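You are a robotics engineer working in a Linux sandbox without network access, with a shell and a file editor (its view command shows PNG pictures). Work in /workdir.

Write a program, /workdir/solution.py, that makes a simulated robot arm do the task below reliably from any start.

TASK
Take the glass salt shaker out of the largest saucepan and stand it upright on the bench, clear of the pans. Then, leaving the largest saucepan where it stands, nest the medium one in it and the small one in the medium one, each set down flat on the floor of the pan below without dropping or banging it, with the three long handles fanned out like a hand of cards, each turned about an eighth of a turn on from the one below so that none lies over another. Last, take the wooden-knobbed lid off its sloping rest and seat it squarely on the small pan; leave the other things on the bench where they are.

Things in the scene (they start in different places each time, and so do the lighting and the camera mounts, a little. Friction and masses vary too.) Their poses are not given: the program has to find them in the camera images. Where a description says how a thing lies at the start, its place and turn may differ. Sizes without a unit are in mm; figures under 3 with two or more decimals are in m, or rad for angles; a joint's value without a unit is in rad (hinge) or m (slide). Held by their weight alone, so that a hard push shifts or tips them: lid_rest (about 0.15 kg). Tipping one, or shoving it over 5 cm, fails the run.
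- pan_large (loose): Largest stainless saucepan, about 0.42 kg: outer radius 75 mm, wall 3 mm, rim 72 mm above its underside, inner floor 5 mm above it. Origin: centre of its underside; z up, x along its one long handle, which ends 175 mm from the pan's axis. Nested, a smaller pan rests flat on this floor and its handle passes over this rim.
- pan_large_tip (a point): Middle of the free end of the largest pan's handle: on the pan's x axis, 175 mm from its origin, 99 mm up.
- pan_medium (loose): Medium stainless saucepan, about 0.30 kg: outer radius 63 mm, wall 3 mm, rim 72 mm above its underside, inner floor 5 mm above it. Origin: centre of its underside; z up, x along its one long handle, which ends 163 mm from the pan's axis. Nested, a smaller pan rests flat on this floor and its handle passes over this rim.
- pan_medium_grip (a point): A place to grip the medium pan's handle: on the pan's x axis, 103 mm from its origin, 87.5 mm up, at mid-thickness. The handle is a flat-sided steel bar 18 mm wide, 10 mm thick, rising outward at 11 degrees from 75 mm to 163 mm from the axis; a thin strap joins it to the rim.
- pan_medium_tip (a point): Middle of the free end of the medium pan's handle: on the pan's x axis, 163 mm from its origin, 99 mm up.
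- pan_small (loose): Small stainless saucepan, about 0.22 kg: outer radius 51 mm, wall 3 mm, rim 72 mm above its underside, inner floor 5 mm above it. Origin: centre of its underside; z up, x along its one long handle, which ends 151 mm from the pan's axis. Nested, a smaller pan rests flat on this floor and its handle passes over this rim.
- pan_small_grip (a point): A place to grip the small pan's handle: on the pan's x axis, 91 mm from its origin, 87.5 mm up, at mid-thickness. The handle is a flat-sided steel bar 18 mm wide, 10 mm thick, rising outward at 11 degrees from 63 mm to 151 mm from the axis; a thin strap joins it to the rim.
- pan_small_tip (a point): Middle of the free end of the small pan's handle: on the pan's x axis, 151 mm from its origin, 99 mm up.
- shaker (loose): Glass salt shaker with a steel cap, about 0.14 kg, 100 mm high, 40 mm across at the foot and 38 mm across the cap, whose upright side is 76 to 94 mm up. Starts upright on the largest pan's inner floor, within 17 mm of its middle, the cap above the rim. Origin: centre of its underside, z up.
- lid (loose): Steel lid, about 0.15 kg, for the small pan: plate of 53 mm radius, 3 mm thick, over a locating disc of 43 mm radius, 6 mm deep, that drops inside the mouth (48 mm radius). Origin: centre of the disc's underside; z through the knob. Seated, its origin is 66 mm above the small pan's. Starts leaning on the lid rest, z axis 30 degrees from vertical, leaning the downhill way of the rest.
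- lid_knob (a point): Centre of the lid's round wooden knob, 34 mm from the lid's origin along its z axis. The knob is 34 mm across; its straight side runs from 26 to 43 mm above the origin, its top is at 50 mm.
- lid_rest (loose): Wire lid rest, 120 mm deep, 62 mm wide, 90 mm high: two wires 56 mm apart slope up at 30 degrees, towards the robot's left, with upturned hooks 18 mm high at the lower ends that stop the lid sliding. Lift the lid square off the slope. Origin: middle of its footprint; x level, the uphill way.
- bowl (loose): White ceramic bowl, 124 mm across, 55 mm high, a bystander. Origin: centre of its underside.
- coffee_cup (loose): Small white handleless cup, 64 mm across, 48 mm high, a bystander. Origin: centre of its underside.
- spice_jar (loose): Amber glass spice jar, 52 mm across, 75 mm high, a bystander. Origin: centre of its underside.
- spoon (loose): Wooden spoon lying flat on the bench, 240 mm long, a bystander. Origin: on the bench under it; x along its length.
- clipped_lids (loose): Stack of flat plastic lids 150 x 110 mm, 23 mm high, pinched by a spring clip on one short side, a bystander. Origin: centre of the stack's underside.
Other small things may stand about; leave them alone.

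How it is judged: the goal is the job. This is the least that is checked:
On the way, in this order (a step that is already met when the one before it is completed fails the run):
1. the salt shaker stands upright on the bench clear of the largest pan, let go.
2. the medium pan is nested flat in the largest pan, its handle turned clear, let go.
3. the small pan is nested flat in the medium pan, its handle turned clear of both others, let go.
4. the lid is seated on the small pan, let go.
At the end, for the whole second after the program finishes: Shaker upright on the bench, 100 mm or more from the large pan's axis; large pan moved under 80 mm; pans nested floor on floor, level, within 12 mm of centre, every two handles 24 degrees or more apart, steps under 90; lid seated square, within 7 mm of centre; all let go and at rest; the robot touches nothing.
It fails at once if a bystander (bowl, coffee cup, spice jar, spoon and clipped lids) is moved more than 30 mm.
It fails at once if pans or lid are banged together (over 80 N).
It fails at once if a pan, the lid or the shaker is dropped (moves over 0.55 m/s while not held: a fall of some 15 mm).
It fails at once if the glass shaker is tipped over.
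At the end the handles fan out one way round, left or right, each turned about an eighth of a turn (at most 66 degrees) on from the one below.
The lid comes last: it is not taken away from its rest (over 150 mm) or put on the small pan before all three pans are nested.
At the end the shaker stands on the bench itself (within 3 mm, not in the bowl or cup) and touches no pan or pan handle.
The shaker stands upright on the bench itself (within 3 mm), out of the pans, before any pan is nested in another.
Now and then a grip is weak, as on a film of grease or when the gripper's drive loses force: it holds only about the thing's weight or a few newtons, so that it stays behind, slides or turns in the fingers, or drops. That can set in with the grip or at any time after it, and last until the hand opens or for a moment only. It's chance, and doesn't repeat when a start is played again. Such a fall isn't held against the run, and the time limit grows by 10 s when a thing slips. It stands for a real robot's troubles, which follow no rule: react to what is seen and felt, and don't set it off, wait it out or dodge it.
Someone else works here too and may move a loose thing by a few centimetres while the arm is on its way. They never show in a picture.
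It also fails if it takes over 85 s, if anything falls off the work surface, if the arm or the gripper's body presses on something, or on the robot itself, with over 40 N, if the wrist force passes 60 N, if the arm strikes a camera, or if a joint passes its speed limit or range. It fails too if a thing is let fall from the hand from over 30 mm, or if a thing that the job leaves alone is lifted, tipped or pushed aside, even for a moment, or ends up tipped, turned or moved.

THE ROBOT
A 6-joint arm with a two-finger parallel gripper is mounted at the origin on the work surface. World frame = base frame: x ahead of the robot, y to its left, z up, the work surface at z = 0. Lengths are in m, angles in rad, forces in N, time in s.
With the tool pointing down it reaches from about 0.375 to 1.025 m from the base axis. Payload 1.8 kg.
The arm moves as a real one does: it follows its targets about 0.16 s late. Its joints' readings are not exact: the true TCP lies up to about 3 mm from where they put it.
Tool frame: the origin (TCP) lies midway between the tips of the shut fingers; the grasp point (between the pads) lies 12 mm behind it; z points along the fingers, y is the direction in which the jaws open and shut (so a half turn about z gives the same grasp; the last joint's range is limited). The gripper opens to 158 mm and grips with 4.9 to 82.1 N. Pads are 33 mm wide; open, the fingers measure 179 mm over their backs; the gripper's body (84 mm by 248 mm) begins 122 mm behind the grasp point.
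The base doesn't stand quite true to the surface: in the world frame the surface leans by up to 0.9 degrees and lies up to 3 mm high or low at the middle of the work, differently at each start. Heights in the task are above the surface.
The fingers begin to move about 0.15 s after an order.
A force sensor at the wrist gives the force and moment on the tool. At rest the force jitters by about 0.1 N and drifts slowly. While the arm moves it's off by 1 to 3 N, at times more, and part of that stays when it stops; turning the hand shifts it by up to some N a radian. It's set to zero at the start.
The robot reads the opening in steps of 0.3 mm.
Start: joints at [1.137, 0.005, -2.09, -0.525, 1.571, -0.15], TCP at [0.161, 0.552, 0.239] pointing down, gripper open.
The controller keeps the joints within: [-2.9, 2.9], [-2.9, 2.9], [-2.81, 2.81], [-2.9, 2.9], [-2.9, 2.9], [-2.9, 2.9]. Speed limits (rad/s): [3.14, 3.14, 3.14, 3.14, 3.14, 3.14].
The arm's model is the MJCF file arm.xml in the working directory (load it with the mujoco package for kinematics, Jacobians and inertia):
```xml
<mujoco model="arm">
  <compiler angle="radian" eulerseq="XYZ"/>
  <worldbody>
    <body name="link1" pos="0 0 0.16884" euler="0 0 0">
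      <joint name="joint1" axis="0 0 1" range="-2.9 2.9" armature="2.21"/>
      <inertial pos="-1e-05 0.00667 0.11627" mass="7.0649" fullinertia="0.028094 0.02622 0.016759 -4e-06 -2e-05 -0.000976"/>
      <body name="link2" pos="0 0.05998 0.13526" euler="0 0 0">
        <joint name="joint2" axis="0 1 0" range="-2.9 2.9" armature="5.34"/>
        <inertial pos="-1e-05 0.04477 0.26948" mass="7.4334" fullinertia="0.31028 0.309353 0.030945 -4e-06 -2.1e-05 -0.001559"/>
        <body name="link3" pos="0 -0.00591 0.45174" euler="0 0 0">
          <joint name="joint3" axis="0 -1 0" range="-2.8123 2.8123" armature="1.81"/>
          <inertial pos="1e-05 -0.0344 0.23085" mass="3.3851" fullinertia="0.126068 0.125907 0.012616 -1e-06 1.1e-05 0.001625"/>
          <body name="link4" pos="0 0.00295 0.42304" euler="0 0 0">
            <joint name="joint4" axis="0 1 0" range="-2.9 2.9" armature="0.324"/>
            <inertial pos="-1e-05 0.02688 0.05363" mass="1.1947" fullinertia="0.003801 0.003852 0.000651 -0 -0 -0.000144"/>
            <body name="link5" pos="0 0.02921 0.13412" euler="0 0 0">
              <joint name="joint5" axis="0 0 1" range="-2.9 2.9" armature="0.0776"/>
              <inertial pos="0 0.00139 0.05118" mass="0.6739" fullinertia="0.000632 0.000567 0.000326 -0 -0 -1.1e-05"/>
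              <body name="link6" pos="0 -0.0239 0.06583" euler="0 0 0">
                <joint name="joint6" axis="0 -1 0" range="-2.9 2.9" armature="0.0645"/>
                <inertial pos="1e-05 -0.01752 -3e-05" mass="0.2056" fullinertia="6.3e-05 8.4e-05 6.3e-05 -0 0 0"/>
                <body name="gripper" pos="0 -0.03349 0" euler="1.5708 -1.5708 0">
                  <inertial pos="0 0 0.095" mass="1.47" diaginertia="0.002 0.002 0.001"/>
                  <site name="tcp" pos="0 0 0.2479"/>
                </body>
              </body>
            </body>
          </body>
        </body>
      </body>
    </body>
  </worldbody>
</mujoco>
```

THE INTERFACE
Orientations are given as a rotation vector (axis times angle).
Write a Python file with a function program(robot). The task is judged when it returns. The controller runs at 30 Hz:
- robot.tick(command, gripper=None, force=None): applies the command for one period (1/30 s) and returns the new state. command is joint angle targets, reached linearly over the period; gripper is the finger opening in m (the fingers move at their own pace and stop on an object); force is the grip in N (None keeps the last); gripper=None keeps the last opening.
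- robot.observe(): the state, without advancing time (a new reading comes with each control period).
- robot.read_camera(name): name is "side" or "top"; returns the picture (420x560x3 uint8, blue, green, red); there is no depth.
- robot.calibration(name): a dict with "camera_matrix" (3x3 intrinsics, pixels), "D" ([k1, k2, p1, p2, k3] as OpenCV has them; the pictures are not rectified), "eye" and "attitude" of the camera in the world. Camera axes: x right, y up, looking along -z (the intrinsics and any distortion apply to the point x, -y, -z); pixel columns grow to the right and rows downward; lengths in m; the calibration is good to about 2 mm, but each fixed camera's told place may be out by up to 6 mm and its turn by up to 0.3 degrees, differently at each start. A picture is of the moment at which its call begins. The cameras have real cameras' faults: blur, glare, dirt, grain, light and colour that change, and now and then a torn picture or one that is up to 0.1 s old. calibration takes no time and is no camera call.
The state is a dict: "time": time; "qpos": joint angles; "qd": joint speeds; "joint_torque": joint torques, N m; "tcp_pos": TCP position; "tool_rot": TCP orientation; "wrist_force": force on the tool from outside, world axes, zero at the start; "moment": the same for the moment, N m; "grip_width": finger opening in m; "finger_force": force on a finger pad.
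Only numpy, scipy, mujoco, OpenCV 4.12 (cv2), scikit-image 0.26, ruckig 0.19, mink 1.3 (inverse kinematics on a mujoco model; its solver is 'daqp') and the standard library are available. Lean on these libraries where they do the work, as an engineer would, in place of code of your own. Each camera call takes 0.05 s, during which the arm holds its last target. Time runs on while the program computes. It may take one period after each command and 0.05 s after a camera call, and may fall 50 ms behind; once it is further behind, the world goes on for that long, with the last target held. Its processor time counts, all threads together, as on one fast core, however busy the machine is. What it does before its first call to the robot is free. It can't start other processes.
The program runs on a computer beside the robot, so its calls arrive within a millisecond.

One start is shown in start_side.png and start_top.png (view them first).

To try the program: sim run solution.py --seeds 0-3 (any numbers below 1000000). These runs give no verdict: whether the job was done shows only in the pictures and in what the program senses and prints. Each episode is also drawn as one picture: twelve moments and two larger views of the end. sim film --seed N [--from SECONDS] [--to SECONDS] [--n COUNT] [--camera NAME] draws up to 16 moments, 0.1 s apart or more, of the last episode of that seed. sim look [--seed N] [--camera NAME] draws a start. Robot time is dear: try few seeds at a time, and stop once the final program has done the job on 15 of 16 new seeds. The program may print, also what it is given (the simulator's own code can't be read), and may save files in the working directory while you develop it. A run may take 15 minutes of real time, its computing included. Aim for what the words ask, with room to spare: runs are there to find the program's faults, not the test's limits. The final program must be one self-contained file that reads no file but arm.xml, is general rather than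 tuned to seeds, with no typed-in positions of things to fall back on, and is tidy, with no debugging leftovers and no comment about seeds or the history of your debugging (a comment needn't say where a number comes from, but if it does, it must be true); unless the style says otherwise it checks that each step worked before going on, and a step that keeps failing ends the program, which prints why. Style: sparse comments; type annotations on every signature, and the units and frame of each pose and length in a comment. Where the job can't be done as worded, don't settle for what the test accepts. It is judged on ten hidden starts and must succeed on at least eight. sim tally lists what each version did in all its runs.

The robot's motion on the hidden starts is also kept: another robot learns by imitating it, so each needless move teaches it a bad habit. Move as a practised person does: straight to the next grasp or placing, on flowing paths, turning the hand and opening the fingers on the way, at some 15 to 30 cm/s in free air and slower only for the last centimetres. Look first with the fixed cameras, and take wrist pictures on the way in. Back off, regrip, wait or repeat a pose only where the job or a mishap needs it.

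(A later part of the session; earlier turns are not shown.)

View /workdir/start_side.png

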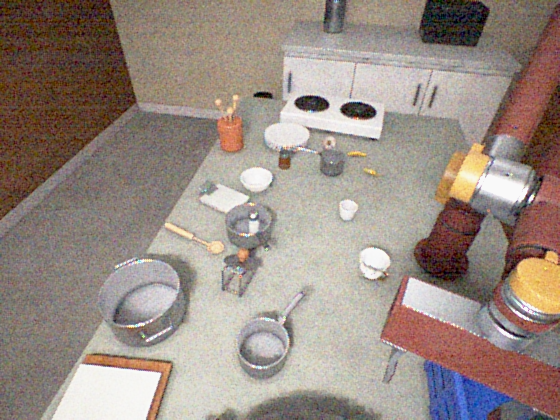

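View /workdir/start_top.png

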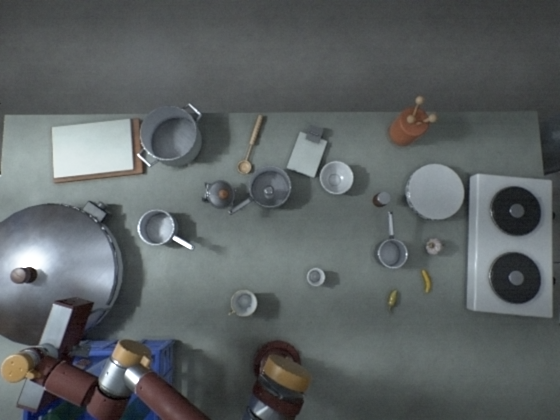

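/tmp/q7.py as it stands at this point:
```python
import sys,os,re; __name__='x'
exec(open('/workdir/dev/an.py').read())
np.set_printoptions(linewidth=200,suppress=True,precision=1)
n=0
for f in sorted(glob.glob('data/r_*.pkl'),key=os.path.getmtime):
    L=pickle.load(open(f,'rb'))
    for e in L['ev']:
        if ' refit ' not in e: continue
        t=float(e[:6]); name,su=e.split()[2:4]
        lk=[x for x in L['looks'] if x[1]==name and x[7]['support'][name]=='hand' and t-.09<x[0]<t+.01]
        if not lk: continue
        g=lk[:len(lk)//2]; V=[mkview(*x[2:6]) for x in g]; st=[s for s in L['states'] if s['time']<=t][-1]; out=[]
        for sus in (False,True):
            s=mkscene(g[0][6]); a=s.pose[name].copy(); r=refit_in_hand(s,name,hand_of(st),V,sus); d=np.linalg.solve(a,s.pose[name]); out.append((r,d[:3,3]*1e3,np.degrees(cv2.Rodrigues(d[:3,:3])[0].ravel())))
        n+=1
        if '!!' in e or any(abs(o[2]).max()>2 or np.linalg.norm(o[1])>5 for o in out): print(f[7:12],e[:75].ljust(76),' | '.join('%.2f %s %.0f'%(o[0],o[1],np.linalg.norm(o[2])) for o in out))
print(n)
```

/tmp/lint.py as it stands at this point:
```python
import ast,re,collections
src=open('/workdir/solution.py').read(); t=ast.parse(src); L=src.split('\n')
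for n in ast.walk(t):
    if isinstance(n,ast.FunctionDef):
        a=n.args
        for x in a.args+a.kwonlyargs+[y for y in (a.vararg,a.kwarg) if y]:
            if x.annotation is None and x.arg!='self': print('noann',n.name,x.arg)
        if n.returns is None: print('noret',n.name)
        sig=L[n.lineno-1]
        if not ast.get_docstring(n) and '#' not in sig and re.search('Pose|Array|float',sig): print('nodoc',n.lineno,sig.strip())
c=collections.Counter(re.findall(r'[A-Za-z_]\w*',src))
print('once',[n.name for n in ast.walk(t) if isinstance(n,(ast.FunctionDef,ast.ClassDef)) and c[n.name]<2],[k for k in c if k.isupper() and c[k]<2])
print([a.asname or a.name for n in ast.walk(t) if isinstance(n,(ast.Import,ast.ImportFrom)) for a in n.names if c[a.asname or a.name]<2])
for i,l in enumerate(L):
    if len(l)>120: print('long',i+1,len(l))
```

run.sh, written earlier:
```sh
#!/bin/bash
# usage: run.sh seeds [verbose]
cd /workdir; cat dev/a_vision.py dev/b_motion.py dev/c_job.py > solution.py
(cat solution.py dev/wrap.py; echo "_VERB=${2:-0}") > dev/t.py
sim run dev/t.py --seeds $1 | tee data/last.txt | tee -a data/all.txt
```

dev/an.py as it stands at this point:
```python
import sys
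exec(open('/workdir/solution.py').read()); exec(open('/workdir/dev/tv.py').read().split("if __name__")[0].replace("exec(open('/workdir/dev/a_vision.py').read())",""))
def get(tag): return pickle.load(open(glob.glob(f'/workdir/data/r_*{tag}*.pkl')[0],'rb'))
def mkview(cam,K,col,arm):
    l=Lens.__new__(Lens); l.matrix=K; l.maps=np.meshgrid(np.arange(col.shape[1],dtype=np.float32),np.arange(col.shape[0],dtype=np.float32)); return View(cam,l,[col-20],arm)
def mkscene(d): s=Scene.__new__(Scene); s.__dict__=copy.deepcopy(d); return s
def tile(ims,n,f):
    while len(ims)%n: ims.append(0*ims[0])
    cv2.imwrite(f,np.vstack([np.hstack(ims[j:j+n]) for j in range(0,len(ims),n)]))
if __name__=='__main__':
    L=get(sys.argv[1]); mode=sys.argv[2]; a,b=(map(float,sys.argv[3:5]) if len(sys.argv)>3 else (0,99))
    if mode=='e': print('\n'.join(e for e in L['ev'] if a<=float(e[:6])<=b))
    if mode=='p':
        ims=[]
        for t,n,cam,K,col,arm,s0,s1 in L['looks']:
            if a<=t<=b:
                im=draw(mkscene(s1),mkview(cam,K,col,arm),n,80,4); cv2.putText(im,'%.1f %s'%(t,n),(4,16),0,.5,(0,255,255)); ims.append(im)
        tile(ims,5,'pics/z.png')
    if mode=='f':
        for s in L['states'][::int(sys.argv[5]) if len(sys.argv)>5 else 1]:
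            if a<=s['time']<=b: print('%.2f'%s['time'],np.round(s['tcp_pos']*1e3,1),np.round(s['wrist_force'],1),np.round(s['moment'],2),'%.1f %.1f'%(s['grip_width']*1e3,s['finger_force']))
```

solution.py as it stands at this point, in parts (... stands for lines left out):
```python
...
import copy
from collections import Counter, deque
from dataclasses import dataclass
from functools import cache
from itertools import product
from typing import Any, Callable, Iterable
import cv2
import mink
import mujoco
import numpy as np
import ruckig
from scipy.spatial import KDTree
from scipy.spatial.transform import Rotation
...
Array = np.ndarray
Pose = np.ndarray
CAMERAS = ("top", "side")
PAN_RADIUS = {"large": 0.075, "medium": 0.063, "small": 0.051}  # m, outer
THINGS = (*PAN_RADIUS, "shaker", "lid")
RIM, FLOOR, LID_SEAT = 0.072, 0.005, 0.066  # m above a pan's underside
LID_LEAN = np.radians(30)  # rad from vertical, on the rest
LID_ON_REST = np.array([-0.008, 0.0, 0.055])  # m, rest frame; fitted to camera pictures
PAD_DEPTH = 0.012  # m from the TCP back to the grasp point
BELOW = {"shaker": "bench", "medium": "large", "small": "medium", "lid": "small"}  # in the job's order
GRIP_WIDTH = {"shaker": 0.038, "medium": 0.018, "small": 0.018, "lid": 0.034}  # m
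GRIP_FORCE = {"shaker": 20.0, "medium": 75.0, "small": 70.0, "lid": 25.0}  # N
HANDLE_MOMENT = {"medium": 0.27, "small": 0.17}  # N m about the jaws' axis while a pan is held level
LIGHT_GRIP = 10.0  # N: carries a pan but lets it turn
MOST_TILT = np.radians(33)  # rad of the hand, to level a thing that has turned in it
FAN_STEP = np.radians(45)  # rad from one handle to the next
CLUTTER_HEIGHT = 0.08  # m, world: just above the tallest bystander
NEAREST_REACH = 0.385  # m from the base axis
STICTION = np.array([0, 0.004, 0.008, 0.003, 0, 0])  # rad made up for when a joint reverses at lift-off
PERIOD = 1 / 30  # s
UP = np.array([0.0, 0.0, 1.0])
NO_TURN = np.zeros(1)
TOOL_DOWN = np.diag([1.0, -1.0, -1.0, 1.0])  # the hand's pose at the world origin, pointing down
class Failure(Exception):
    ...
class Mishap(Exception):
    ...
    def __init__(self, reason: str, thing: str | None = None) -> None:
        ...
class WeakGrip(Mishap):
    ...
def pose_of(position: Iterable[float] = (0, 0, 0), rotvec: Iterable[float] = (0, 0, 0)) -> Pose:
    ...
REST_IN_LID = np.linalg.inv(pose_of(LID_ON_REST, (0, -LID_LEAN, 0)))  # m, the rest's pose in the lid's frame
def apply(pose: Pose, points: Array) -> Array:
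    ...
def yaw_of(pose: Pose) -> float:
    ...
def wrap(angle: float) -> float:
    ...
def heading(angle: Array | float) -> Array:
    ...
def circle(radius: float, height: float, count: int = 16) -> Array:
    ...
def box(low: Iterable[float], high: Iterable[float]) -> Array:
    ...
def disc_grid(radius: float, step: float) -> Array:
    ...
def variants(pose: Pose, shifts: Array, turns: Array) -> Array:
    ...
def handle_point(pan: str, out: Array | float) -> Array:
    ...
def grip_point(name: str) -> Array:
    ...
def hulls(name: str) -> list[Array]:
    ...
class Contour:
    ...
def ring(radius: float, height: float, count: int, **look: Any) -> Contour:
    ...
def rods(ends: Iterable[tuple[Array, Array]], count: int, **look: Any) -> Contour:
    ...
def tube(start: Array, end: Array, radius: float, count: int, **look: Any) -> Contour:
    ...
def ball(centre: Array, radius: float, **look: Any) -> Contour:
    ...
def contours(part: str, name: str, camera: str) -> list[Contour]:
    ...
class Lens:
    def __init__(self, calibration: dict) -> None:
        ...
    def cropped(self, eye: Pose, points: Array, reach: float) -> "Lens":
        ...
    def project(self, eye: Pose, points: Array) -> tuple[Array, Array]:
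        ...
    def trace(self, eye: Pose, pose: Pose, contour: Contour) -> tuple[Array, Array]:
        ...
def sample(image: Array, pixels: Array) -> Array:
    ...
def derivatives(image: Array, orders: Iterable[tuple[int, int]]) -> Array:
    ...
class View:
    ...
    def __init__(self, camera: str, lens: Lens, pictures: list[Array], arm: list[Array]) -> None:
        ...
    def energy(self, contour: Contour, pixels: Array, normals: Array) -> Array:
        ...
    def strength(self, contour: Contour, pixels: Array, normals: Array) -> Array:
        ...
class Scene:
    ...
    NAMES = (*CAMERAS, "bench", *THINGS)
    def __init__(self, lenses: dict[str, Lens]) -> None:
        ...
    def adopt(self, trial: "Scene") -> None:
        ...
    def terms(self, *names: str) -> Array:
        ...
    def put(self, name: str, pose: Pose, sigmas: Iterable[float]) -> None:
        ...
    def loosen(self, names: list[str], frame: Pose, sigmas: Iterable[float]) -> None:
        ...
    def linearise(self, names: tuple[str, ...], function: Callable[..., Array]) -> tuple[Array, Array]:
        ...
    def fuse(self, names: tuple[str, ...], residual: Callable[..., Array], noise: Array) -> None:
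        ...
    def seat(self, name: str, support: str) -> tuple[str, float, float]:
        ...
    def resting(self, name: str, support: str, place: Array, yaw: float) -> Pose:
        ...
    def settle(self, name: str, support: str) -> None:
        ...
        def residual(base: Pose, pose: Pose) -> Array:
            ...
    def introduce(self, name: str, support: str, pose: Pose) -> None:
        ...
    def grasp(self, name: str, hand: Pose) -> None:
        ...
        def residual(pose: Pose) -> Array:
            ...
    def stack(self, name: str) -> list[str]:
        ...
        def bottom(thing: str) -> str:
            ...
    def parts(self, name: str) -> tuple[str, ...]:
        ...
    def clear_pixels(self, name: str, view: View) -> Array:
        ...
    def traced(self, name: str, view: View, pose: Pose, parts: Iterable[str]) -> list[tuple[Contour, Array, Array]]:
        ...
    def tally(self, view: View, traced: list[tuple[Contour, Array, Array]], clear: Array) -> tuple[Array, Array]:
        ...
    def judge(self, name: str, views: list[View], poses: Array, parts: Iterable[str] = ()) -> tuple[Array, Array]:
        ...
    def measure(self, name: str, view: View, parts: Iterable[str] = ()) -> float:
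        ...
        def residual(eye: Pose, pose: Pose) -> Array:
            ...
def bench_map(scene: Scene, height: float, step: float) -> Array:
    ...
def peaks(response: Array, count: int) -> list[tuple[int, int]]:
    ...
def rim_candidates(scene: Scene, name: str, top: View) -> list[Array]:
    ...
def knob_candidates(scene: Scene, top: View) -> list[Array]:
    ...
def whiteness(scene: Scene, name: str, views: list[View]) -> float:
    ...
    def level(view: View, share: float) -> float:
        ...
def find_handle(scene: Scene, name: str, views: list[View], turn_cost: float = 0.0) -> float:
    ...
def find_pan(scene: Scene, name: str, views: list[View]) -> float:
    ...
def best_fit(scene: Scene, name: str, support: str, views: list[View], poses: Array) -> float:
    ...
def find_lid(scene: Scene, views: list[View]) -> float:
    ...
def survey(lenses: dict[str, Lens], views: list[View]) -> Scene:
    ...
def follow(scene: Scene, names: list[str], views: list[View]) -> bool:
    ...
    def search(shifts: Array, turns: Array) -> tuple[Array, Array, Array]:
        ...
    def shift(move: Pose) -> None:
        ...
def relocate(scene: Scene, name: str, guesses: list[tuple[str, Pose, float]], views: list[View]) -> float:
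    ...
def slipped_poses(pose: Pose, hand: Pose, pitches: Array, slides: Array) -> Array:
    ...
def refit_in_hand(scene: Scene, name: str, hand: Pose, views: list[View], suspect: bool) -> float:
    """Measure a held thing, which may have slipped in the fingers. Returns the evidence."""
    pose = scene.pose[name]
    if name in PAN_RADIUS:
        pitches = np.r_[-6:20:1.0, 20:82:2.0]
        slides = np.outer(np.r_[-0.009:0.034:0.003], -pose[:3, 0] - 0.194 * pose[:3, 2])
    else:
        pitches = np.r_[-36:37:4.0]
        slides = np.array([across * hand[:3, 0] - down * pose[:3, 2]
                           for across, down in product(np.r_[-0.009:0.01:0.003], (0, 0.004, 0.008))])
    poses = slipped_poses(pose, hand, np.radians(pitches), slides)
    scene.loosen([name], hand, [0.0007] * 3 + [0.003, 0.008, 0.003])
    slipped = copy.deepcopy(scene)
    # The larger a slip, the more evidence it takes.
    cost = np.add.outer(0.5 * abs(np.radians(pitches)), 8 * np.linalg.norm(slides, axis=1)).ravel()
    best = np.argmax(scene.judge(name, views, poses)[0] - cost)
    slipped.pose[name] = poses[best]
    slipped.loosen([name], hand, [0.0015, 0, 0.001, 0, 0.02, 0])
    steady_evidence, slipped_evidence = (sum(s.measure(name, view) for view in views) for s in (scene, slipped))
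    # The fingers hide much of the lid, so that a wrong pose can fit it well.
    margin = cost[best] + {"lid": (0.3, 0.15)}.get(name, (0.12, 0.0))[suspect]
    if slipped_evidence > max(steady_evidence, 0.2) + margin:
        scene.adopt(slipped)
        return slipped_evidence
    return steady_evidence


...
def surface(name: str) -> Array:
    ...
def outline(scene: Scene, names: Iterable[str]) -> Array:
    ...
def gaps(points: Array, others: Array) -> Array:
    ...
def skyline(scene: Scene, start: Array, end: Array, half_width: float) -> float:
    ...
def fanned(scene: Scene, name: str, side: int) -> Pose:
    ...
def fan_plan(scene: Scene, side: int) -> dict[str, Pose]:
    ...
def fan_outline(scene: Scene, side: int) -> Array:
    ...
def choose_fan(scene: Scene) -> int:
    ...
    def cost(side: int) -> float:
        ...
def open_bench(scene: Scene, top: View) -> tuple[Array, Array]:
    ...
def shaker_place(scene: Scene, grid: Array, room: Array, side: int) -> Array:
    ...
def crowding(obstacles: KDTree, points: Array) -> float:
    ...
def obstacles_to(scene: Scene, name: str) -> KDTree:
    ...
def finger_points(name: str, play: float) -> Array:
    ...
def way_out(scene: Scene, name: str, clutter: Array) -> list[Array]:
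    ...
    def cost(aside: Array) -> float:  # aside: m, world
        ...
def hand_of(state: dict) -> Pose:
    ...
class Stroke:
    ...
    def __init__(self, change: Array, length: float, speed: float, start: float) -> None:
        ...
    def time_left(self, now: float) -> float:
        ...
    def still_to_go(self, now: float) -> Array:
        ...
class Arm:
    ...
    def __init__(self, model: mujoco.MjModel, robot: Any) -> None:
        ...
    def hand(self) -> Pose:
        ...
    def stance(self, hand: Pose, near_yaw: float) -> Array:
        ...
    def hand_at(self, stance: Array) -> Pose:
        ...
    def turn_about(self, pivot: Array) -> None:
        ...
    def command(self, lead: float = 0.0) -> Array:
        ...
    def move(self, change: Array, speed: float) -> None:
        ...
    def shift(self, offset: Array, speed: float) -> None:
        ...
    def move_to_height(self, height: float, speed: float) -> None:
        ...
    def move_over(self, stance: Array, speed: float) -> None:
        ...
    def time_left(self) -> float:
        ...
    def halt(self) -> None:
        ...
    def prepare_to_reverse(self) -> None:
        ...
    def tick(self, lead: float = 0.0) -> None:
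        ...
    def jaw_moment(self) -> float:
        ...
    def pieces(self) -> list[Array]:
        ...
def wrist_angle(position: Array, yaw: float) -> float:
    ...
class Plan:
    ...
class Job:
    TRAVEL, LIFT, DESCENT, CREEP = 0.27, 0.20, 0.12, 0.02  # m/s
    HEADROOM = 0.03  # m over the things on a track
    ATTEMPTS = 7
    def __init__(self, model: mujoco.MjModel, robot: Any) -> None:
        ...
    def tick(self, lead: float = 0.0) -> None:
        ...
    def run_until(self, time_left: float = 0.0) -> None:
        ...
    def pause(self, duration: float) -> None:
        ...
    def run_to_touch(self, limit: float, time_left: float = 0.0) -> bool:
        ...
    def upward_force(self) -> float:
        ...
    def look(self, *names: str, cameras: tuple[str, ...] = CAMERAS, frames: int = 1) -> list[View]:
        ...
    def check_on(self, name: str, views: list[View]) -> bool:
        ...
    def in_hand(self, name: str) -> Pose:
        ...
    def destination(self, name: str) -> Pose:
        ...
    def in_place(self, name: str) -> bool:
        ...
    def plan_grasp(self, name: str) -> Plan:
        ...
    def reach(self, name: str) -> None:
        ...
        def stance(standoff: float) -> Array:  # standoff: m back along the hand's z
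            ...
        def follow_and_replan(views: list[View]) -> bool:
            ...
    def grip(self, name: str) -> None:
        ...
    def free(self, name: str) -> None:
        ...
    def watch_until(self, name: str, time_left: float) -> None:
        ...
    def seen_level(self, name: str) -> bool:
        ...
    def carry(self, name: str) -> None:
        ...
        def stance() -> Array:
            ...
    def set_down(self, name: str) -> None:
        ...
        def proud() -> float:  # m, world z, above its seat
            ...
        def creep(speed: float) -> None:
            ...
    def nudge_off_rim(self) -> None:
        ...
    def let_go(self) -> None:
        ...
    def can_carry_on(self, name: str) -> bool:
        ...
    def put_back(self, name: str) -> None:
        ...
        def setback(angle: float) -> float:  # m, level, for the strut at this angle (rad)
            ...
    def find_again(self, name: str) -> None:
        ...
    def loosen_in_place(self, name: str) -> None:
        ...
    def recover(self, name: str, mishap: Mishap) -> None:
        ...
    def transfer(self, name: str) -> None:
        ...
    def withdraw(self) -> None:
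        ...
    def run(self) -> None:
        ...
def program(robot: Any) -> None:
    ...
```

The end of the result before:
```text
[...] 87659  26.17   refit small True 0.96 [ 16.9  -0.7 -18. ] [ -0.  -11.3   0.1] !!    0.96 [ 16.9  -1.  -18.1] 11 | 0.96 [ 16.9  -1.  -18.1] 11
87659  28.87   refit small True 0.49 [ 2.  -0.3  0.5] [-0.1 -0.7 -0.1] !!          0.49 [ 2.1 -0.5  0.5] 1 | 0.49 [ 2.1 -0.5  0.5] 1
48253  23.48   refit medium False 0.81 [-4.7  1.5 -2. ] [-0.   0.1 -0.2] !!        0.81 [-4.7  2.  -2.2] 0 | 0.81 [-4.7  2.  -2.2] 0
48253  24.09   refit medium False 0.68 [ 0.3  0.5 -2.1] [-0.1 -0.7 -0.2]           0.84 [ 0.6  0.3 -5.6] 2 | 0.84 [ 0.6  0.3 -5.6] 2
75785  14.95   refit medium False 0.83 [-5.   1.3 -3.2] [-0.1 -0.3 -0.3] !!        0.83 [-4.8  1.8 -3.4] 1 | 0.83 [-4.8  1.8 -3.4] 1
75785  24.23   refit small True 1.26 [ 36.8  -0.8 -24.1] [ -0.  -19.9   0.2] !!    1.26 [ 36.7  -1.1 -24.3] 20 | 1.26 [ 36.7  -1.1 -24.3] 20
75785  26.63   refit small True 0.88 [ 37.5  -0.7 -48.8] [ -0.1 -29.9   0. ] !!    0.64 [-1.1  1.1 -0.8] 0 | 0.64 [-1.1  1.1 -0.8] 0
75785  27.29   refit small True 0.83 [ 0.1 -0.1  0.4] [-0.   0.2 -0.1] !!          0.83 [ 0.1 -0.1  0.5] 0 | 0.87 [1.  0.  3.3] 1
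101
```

```bash
cd /workdir && python - <<'E'
def sub(s,a,b):
    assert s.count(a)==1,(s.count(a),a); return s.replace(a,b)
p='dev/a_vision.py'; s=open(p).read()
s=sub(s,"""    if slipped_evidence > max(steady_evidence, 0.2) + margin:
""","""    if slipped_evidence > max(steady_evidence + margin, 0.2 if suspect else 0.2 + margin):
""")
s=sub(s,"(0.12, 0.0))[suspect]","(0.12, 0.03))[suspect]")
open(p,'w').write(s)
E
cat dev/a_vision.py dev/b_motion.py dev/c_job.py > solution.py; OPENBLAS_NUM_THREADS=1 python /tmp/q7.py | grep 'True\|lid'; sed -n '/^def refit_in_hand/,/^# ----/p' solution.py; python /tmp/lint.py | grep -v nodoc; md5sum solution.py;  sim run solution.py --seeds 400-403 | tee data/final2.txt
```

```text
94371  13.13   refit medium True 1.93 [ 60.4   0.5 -43.1] [  0.1 -32.1  -0. ] !!   1.93 [ 60.4   0.7 -43. ] 32 | 1.93 [ 60.4   0.7 -43. ] 32
94371  16.33   refit medium True -1.21 [-0. -0.  0.] [0. 0. 0.] !!                 -1.21 [-0. -0.  0.] 0 | -1.21 [-0. -0.  0.] 0
94371  40.31   refit small True 0.27 [ 48.2  -0.7 -33.8] [ -0.  -27.4   0.1] !!    -1.00 [ 0. -0.  0.] 0 | 0.27 [ 48.2  -1.  -33.7] 27
94371  42.17   refit small True -0.22 [ 0. -0.  0.] [0. 0. 0.] !!                  -0.22 [ 0. -0.  0.] 0 | -0.22 [ 0. -0.  0.] 0
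94371  52.08   refit lid True 0.23 [ 3.5  0.  -9.4] [ 0.  -3.5 -0. ] !!            0.38 [ 3.4 -0.4 -1.8] 0 | 0.38 [ 3.4 -0.4 -1.8] 0
05660  12.57   refit medium True 0.93 [145.9  -0.6 -47.1] [ -0.1 -67.8   0.1] !!   0.07 [0.7 1.3 1.8] 0 | 0.85 [142.5  -0.5 -45.6] 66
05660  33.22   refit small True 0.27 [ 79.5  -0.5 -41.7] [ -0.1 -41.7   0. ] !!    -1.14 [-0. -0.  0.] 0 | 0.27 [ 79.5  -0.7 -41.8] 42
05660  48.31   refit small True 0.41 [ 2.8  0.1 -0.9] [ 0.  -0.4 -0. ] !!          0.42 [ 2.9  0.1 -0.9] 0 | 0.42 [ 2.9  0.1 -0.9] 0
05660  53.88   refit small True 0.51 [-1.2  0.2 -0.7] [ 0.1 -0.2  0.1] !!          0.50 [-1.2  0.2 -0.8] 0 | 0.50 [-1.2  0.2 -0.8] 0
05660  57.11   refit small True 0.39 [ 52.9   1.3 -41.4] [  0.  -32.3  -0. ] !!    -0.46 [-0.1 -0.3  0.2] 0 | 0.39 [ 52.9   1.5 -41.3] 32
68830  13.98   refit medium True 1.29 [  8.7  -0.3 -13. ] [-0.1 -6.7 -0. ] !!      1.29 [  8.7  -0.4 -13. ] 7 | 1.29 [  8.7  -0.4 -13. ] 7
26943  23.07   refit small True 0.87 [105.5  -0.  -29.9] [ -0.  -49.4   0. ] !!    0.87 [105.5   0.  -29.8] 49 | 0.87 [105.5   0.  -29.8] 49
27888  23.98   refit small True -0.79 [-0. -0.  0.] [0. 0. 0.] !!                  -0.79 [-0. -0.  0.] 0 | -0.79 [-0. -0.  0.] 0
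59891  15.24   refit medium True 0.68 [ 0.7  0.  -8.4] [ 0.  -4.2  0. ] !!         0.68 [ 0.7 -0.  -8.4] 4 | 0.68 [ 0.7 -0.  -8.4] 4
59891  17.04   refit medium True 1.86 [10.6  1.6 -4.7] [ 0.  -3.3 -0.2] !!         1.86 [10.2  2.  -4.4] 3 | 1.86 [10.2  2.  -4.4] 3
87659  26.17   refit small True 0.96 [ 16.9  -0.7 -18. ] [ -0.  -11.3   0.1] !!    0.96 [ 16.9  -1.  -18.1] 11 | 0.96 [ 16.9  -1.  -18.1] 11
87659  28.87   refit small True 0.49 [ 2.  -0.3  0.5] [-0.1 -0.7 -0.1] !!          0.49 [ 2.1 -0.5  0.5] 1 | 0.49 [ 2.1 -0.5  0.5] 1
75785  24.23   refit small True 1.26 [ 36.8  -0.8 -24.1] [ -0.  -19.9   0.2] !!    1.26 [ 36.7  -1.1 -24.3] 20 | 1.26 [ 36.7  -1.1 -24.3] 20
75785  26.63   refit small True 0.88 [ 37.5  -0.7 -48.8] [ -0.1 -29.9   0. ] !!    0.64 [-1.1  1.1 -0.8] 0 | 0.64 [-1.1  1.1 -0.8] 0
75785  27.29   refit small True 0.83 [ 0.1 -0.1  0.4] [-0.   0.2 -0.1] !!          0.83 [ 0.1 -0.1  0.5] 0 | 0.83 [ 0.1 -0.1  0.5] 0
def refit_in_hand(scene: Scene, name: str, hand: Pose, views: list[View], suspect: bool) -> float:
    """Measure a held thing, which may have slipped in the fingers. Returns the evidence."""
    pose = scene.pose[name]
    if name in PAN_RADIUS:
        pitches = np.r_[-6:20:1.0, 20:82:2.0]
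        slides = np.outer(np.r_[-0.009:0.034:0.003], -pose[:3, 0] - 0.194 * pose[:3, 2])
    else:
        pitches = np.r_[-36:37:4.0]
        slides = np.array([across * hand[:3, 0] - down * pose[:3, 2]
                           for across, down in product(np.r_[-0.009:0.01:0.003], (0, 0.004, 0.008))])
    poses = slipped_poses(pose, hand, np.radians(pitches), slides)
    scene.loosen([name], hand, [0.0007] * 3 + [0.003, 0.008, 0.003])
    slipped = copy.deepcopy(scene)
    # The larger a slip, the more evidence it takes.
    cost = np.add.outer(0.5 * abs(np.radians(pitches)), 8 * np.linalg.norm(slides, axis=1)).ravel()
    best = np.argmax(scene.judge(name, views, poses)[0] - cost)
    slipped.pose[name] = poses[best]
    slipped.loosen([name], hand, [0.0015, 0, 0.001, 0, 0.02, 0])
    steady_evidence, slipped_evidence = (sum(s.measure(name, view) for view in views) for s in (scene, slipped))
    # The fingers hide much of the lid, so that a wrong pose can fit it well.
    margin = cost[best] + {"lid": (0.3, 0.15)}.get(name, (0.12, 0.03))[suspect]
    if slipped_evidence > max(steady_evidence + margin, 0.2 if suspect else 0.2 + margin):
        scene.adopt(slipped)
        return slipped_evidence
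    return steady_evidence


# ---------------------------------------------------------------- choosing places
once ['program'] ['TCP', 'D', 'CV_32FC1', 'COLOR_BGR2GRAY', 'DIST_L2', 'SE3']
[]
fc745ad735d60446b3e1f9cd0d63f2fa  solution.py
seed 400: ran (33.25 s, 0.78 s of it while the program computed)
  peaks (forces smoothed over 0.04 s; joint_speed as a share of its limit): {'wrist_N': 19.47, 'joint_speed': 0.49}
  printed:
    medium: it came to rest too high
    medium: it came to rest too high
    medium: it came to rest too high
    medium: it came to rest too high
    medium: it came to rest too high
    medium: it came to rest too high
    medium: it came to rest too high
    stopped: gave up on the medium: it came to rest too high
seed 401: ran (36.26 s, 0.39 s of it while the program computed)
  peaks (forces smoothed over 0.04 s; joint_speed as a share of its limit): {'wrist_N': 14.8, 'joint_speed': 0.5}; upsets: ['pan_medium was moved 19 mm at 9.7 s']
  printed:
    lid: the grip went weak
    done
seed 402: ran (34.55 s, 0.37 s of it while the program computed)
  peaks (forces smoothed over 0.04 s; joint_speed as a share of its limit): {'wrist_N': 7.8, 'joint_speed': 0.4}; upsets: ['pan_medium was moved 20 mm at 6.7 s']
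  printed:
    done
seed 403: ran (34.86 s, 0.31 s of it while the program computed)
  peaks (forces smoothed over 0.04 s; joint_speed as a share of its limit): {'wrist_N': 9.45, 'joint_speed': 0.55}; upsets: ['pan_medium was moved 28 mm at 2.2 s']
  printed:
    /workdir/solution.py:530: RuntimeWarning: divide by zero encountered in log
      return float(np.log(np.median(sample(view.colour, view.lens.project(scene.pose[view.camera], points)[0]))))
    done
seed 400 drawn, picture: /workdir/pics/film_102_400.png
seed 401 drawn, picture: /workdir/pics/film_102_401.png
seed 402 drawn, picture: /workdir/pics/film_102_402.png
seed 403 drawn, picture: /workdir/pics/film_102_403.png
4 run
```

View /workdir/pics/film_102_400.png

```bash
cd /workdir && dev/run.sh 400 1 | cut -c1-230 | head -110; T=$(grep LOG data/last.txt | awk '{print $2}'); python dev/an.py $T p 8 19
```

View /workdir/pics/z.png

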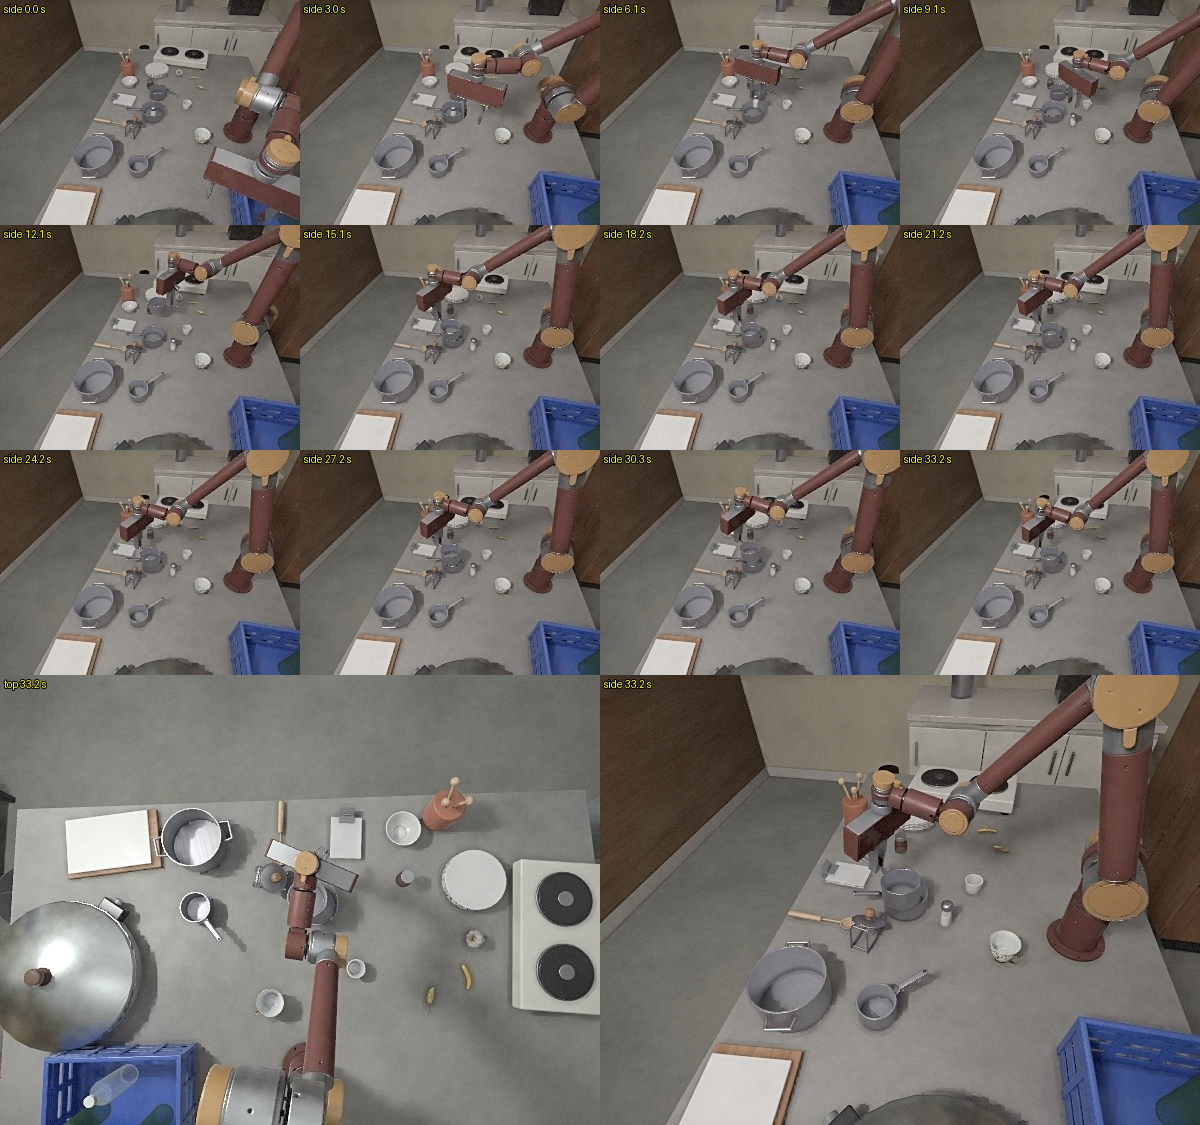

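```text
seed 400: ran (34.28 s, 0.91 s of it while the program computed)
  peaks (forces smoothed over 0.04 s; joint_speed as a share of its limit): {'wrist_N': 20.66, 'joint_speed': 0.49}
  printed:
    medium: it came to rest too high
    medium: it came to rest too high
    medium: it came to rest too high
    medium: it came to rest too high
    medium: it came to rest too high
    medium: it came to rest too high
    medium: it came to rest too high
    stopped: gave up on the medium: it came to rest too high
    LOG 092371288758
      0.64 surveyed fan -1 {'large': (0.556, -0.049, 24), 'medium': (0.557, -0.266, 151), 'small': (0.554, 0.362, -141), 'shaker': (0.548, -0.031, 0), 'lid': (0.646, 0.101, 81)}
      0.64 > reach shaker
      3.24    measure large bench top ev 1.83/3.00 d [-0.1 -0.4  0. ] [-0.  -0.   0.1] cam [ 0.   0.  -0.1]
      3.24    measure large bench side ev 1.45/3.95 d [0.3 0.3 0.3] [-0.2 -0.1 -0.1] cam [ 0.  -0.3  0.2]
      3.24   follow ['shaker', 'large'] True [ 0.  -0.1  0.2]  99 ms
      3.24    measure shaker large top ev 0.91/1.50 d [ 0.2  0.5 -0. ] [-0.  0.  0.] cam [-0.1 -0.1  0.2]
      3.24    measure shaker large side ev 0.83/1.28 d [-0.2 -0.1 -0. ] [ 0.  -0.1 -0. ] cam [0.1 0.1 0. ]
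      3.24   follow ['shaker'] True [-0.1  0.4 -0.1]  39 ms
      3.62    measure large bench side ev 1.33/3.63 d [0.2 0.3 0.2] [-0.2 -0.1 -0.1] cam [-0.  -0.2  0.2]
      3.62   follow ['shaker', 'large'] True [ 0.  -0.1  0.1]  36 ms
      3.62    measure shaker large side ev 1.83/3.00 d [-0.  -0.3  0. ] [-0. -0. -0.] cam [ 0.   0.1 -0. ]
      3.62   follow ['shaker'] True [-0.  -0.3  0. ]  19 ms
      4.12 > grip shaker
      4.74    measure shaker hand side ev 0.83/1.05 d [0.1 0.  0. ] [ 0. -0.  0.] cam [-0.3  0.1 -0.1]
      4.74 > carry shaker
      5.94 > set_down shaker
      7.41   settle shaker [-143.1    9.2    2. ] [ 0.2 -0. ]
      7.41 > let_go
      7.61 > reach medium
      9.28    measure shaker bench top ev 0.02/0.09 d [0. 0. 0.] [0. 0. 0.] cam [0. 0. 0.]
      9.28    measure shaker bench side ev 1.82/3.00 d [ 0.2 -0.4  0. ] [-0.   0.1 -0. ] cam [-1.5  0.9  0.5]
      9.28   follow ['shaker'] True [ 0.2 -0.4  0. ]  73 ms
      9.31    measure medium bench top ev 1.01/1.47 d [-0.  -0.2 -0. ] [-0. -0. -0.] cam [ 0.  0. -0.]
      9.31    measure medium bench side ev 1.11/2.94 d [-0.3  0.3 -0.1] [-0. -0.  0.] cam [-0.1  0.  -0. ]
      9.31   follow ['medium'] True [-0.3  0.1 -0.1]  103 ms
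      9.72    measure medium bench side ev 1.26/3.03 d [0.1 0.4 0.1] [ 0.  -0.   0.1] cam [-0.  0.  0.]
      9.72   follow ['medium'] True [0.1 0.4 0.1]  55 ms
     10.22 > grip medium
     10.84    measure medium hand side ev 0.93/2.12 d [-0.1  0.2 -0.5] [ 0.  -0.2  0.1] cam [-0.1 -0.3 -0. ]
     10.84 > carry medium
     11.71 !! force medium 33.9
     11.74 !! force medium 75.0
     13.57    measure large bench top ev 1.24/2.21 d [-0.1 -0.2 -0. ] [ 0. -0.  0.] cam [0.  0.  0.1]
     13.57    measure large bench side ev 1.45/3.70 d [0.1 0.2 0.1] [-0.1 -0.  -0.1] cam [ 0.1 -0.3  0. ]
     13.57   follow ['large'] True [-0.   0.   0.1]  93 ms
     14.71    measure medium hand top ev 0.18/0.26 d [0. 0. 0.] [0. 0. 0.] cam [0. 0. 0.]
     14.71    measure medium hand side ev 0.31/3.23 d [-0.4  1.3 -3. ] [-0.  -0.9 -0.2] cam [ 0.1 -2.2  0.7]
     14.71    measure medium hand top ev 0.18/0.25 d [0. 0. 0.] [0. 0. 0.] cam [0. 0. 0.]
     14.71    measure medium hand side ev 0.81/3.20 d [ 0.6 -0.2 -0.9] [-0.  -0.4 -0. ] cam [-0.  -0.2  0.1]
     14.71   refit medium True 0.99 [ 5.6  0.1 -9.8] [-0.  -5.4 -0. ] !!
     14.71    measure large bench top ev 0.07/0.04 d [0. 0. 0.] [0. 0. 0.] cam [0. 0. 0.]
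     14.71    measure large bench side ev 0.75/2.48 d [ 0. -0. -0.] [-0. -0. -0.] cam [0.1 0.  0. ]
     14.71   follow ['large'] True [ 0. -0. -0.]  94 ms
     15.41    measure medium hand top ev 0.30/0.40 d [0. 0. 0.] [0. 0. 0.] cam [0. 0. 0.]
     15.41    measure medium hand side ev 0.68/3.28 d [ 0.4  0.  -0.3] [ 0.  -0.2 -0. ] cam [ 0.  -0.2 -0.1]
     15.41    measure medium hand top ev 0.31/0.39 d [0. 0. 0.] [0. 0. 0.] cam [0. 0. 0.]
     15.41    measure medium hand side ev 0.69/3.28 d [ 1.3 -0.6 -0.4] [ 0.  -0.7 -0.1] cam [ 0.1  0.1 -0.2]
     15.41   refit medium False 0.98 [ 0.3  0.2 -0.3] [ 0.  -0.2 -0. ] 
     15.41    measure large bench top ev 0.00/0.00 d [0. 0. 0.] [0. 0. 0.] cam [0. 0. 0.]
     15.41    measure large bench side ev 0.76/2.48 d [ 0.  0. -0.] [-0. -0. -0.] cam [0.  0.1 0.1]
     15.41   follow ['large'] True [ 0.  0. -0.]  98 ms
     15.41 > set_down medium
     15.91 !! set_down it came to rest too high
     15.91 > recover medium
     15.91 > can_carry_on medium
     16.51    measure medium hand top ev 0.33/0.43 d [ 0.2 -0.2 -0.2] [-0.  -0.1  0. ] cam [-0.   0.1  0. ]
     16.51    measure medium hand side ev 0.76/3.27 d [-1.9  0.5  3.2] [0.1 1.4 0.1] cam [-0.1  0.2  0. ]
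     16.51    measure medium hand top ev 0.34/0.46 d [ 0.9 -1.  -0.9] [-0.  -0.3  0.1] cam [-0.   0.3  0.1]
     16.51    measure medium hand side ev 0.80/3.27 d [-0.8  0.5  0.1] [0.1 0.2 0. ] cam [ 0.1 -0.2 -0.3]
     16.51   refit medium True 1.09 [-1.6 -0.7  3. ] [0.1 1.3 0.1] !!
     16.51 > carry medium
     16.98    measure large bench top ev 0.00/0.00 d [0. 0. 0.] [0. 0. 0.] cam [0. 0. 0.]
     16.98    measure large bench side ev 0.73/2.48 d [ 0.2  0.  -0.1] [-0. -0. -0.] cam [0.  0.2 0.1]
     16.98   follow ['large'] True [ 0.2  0.  -0.1]  105 ms
     18.07    measure medium hand top ev 0.32/0.40 d [ 0.1 -0.  -0. ] [ 0. -0. -0.] cam [-0.  0. -0.]
     18.07    measure medium hand side ev 0.86/3.27 d [-0.5  0.3  1.1] [0.1 0.5 0. ] cam [-0.  -0.1 -0.2]
     18.07    measure medium hand top ev 0.33/0.40 d [ 0.4 -0.2 -0.2] [ 0.  -0.1  0. ] cam [-0.  0. -0.]
     18.07    measure medium hand side ev 0.91/3.28 d [-0.   0.4  0.6] [ 0.1  0.4 -0. ] cam [-0.  -0.2 -0.2]
     18.07   refit medium False 1.19 [-0.5  0.1  1.1] [0.1 0.5 0. ] 
     18.12    measure large bench top ev 0.00/0.00 d [0. 0. 0.] [0. 0. 0.] cam [0. 0. 0.]
     18.12    measure large bench side ev 0.94/2.67 d [ 0.1  0.  -0. ] [-0. -0. -0.] cam [0.  0.1 0.1]
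     18.12   follow ['large'] True [ 0.1  0.  -0. ]  105 ms
     18.12 > set_down medium
     18.62 !! set_down it came to rest too high
     18.62 > recover medium
     18.62 > can_carry_on medium
     19.23    measure medium hand top ev 0.33/0.39 d [-0.   0.2  0.1] [ 0.  0. -0.] cam [ 0. -0. -0.]
     19.23    measure medium hand side ev 0.76/3.24 d [-2.1  0.1  2.7] [0.1 1.1 0.1] cam [-0. -0. -0.]
     19.23    measure medium hand top ev 0.31/0.40 d [ 1.1 -0.9 -0.6] [ 0.  -0.2  0. ] cam [-0.   0.1  0. ]
     19.23    measure medium hand side ev 0.73/3.28 d [ 0.3  0.2 -0.1] [ 0.1  0.  -0. ] cam [ 0.  -0.1 -0.2]
     19.23   refit medium True 1.09 [-2.  -0.8  2.9] [0.1 1.1 0. ] !!
     19.23 > carry medium
     19.69    measure large bench top ev 0.00/0.00 d [0. 0. 0.] [0. 0. 0.] cam [0. 0. 0.]
     19.69    measure large bench side ev 0.69/2.37 d [ 0.2 -0.  -0.1] [-0. -0. -0.] cam [0.  0.2 0.1]
     19.69   follow ['large'] True [ 0.2 -0.  -0.1]  101 ms
     20.79    measure medium hand top ev 0.31/0.38 d [-0.1  0.   0. ] [-0.  0.  0.] cam [ 0. -0.  0.]
     20.79    measure medium hand side ev 0.84/3.25 d [-0.4  0.5  0.7] [ 0.1  0.4 -0. ] cam [-0.  -0.1 -0.2]
     20.79    measure medium hand top ev 0.30/0.38 d [0. 0. 0.] [0. 0. 0.] cam [0. 0. 0.]
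     20.79    measure medium hand side ev 0.90/3.26 d [ 0.4  0.3 -0.2] [ 0.1 -0.1 -0.1] cam [ 0.  -0.1 -0.2]
     20.79   refit medium False 1.15 [-0.7  0.2  0.8] [ 0.1  0.5 -0. ] 
     20.79    measure large bench top ev 0.00/0.00 d [0. 0. 0.] [0. 0. 0.] cam [0. 0. 0.]
     20.84    measure large bench side ev 0.94/2.67 d [ 0.1 -0.  -0. ] [-0. -0. -0.] cam [0.1 0.1 0. ]
     20.84   follow ['large'] True [ 0.1 -0.  -0. ]  96 ms
     20.84 > set_down medium
     21.34 !! set_down it came to rest too high
     21.34 > recover medium
     21.34 > can_carry_on medium
     21.94    measure medium hand top ev 0.23/0.24 d [0. 0. 0.] [0. 0. 0.] cam [0. 0. 0.]
```

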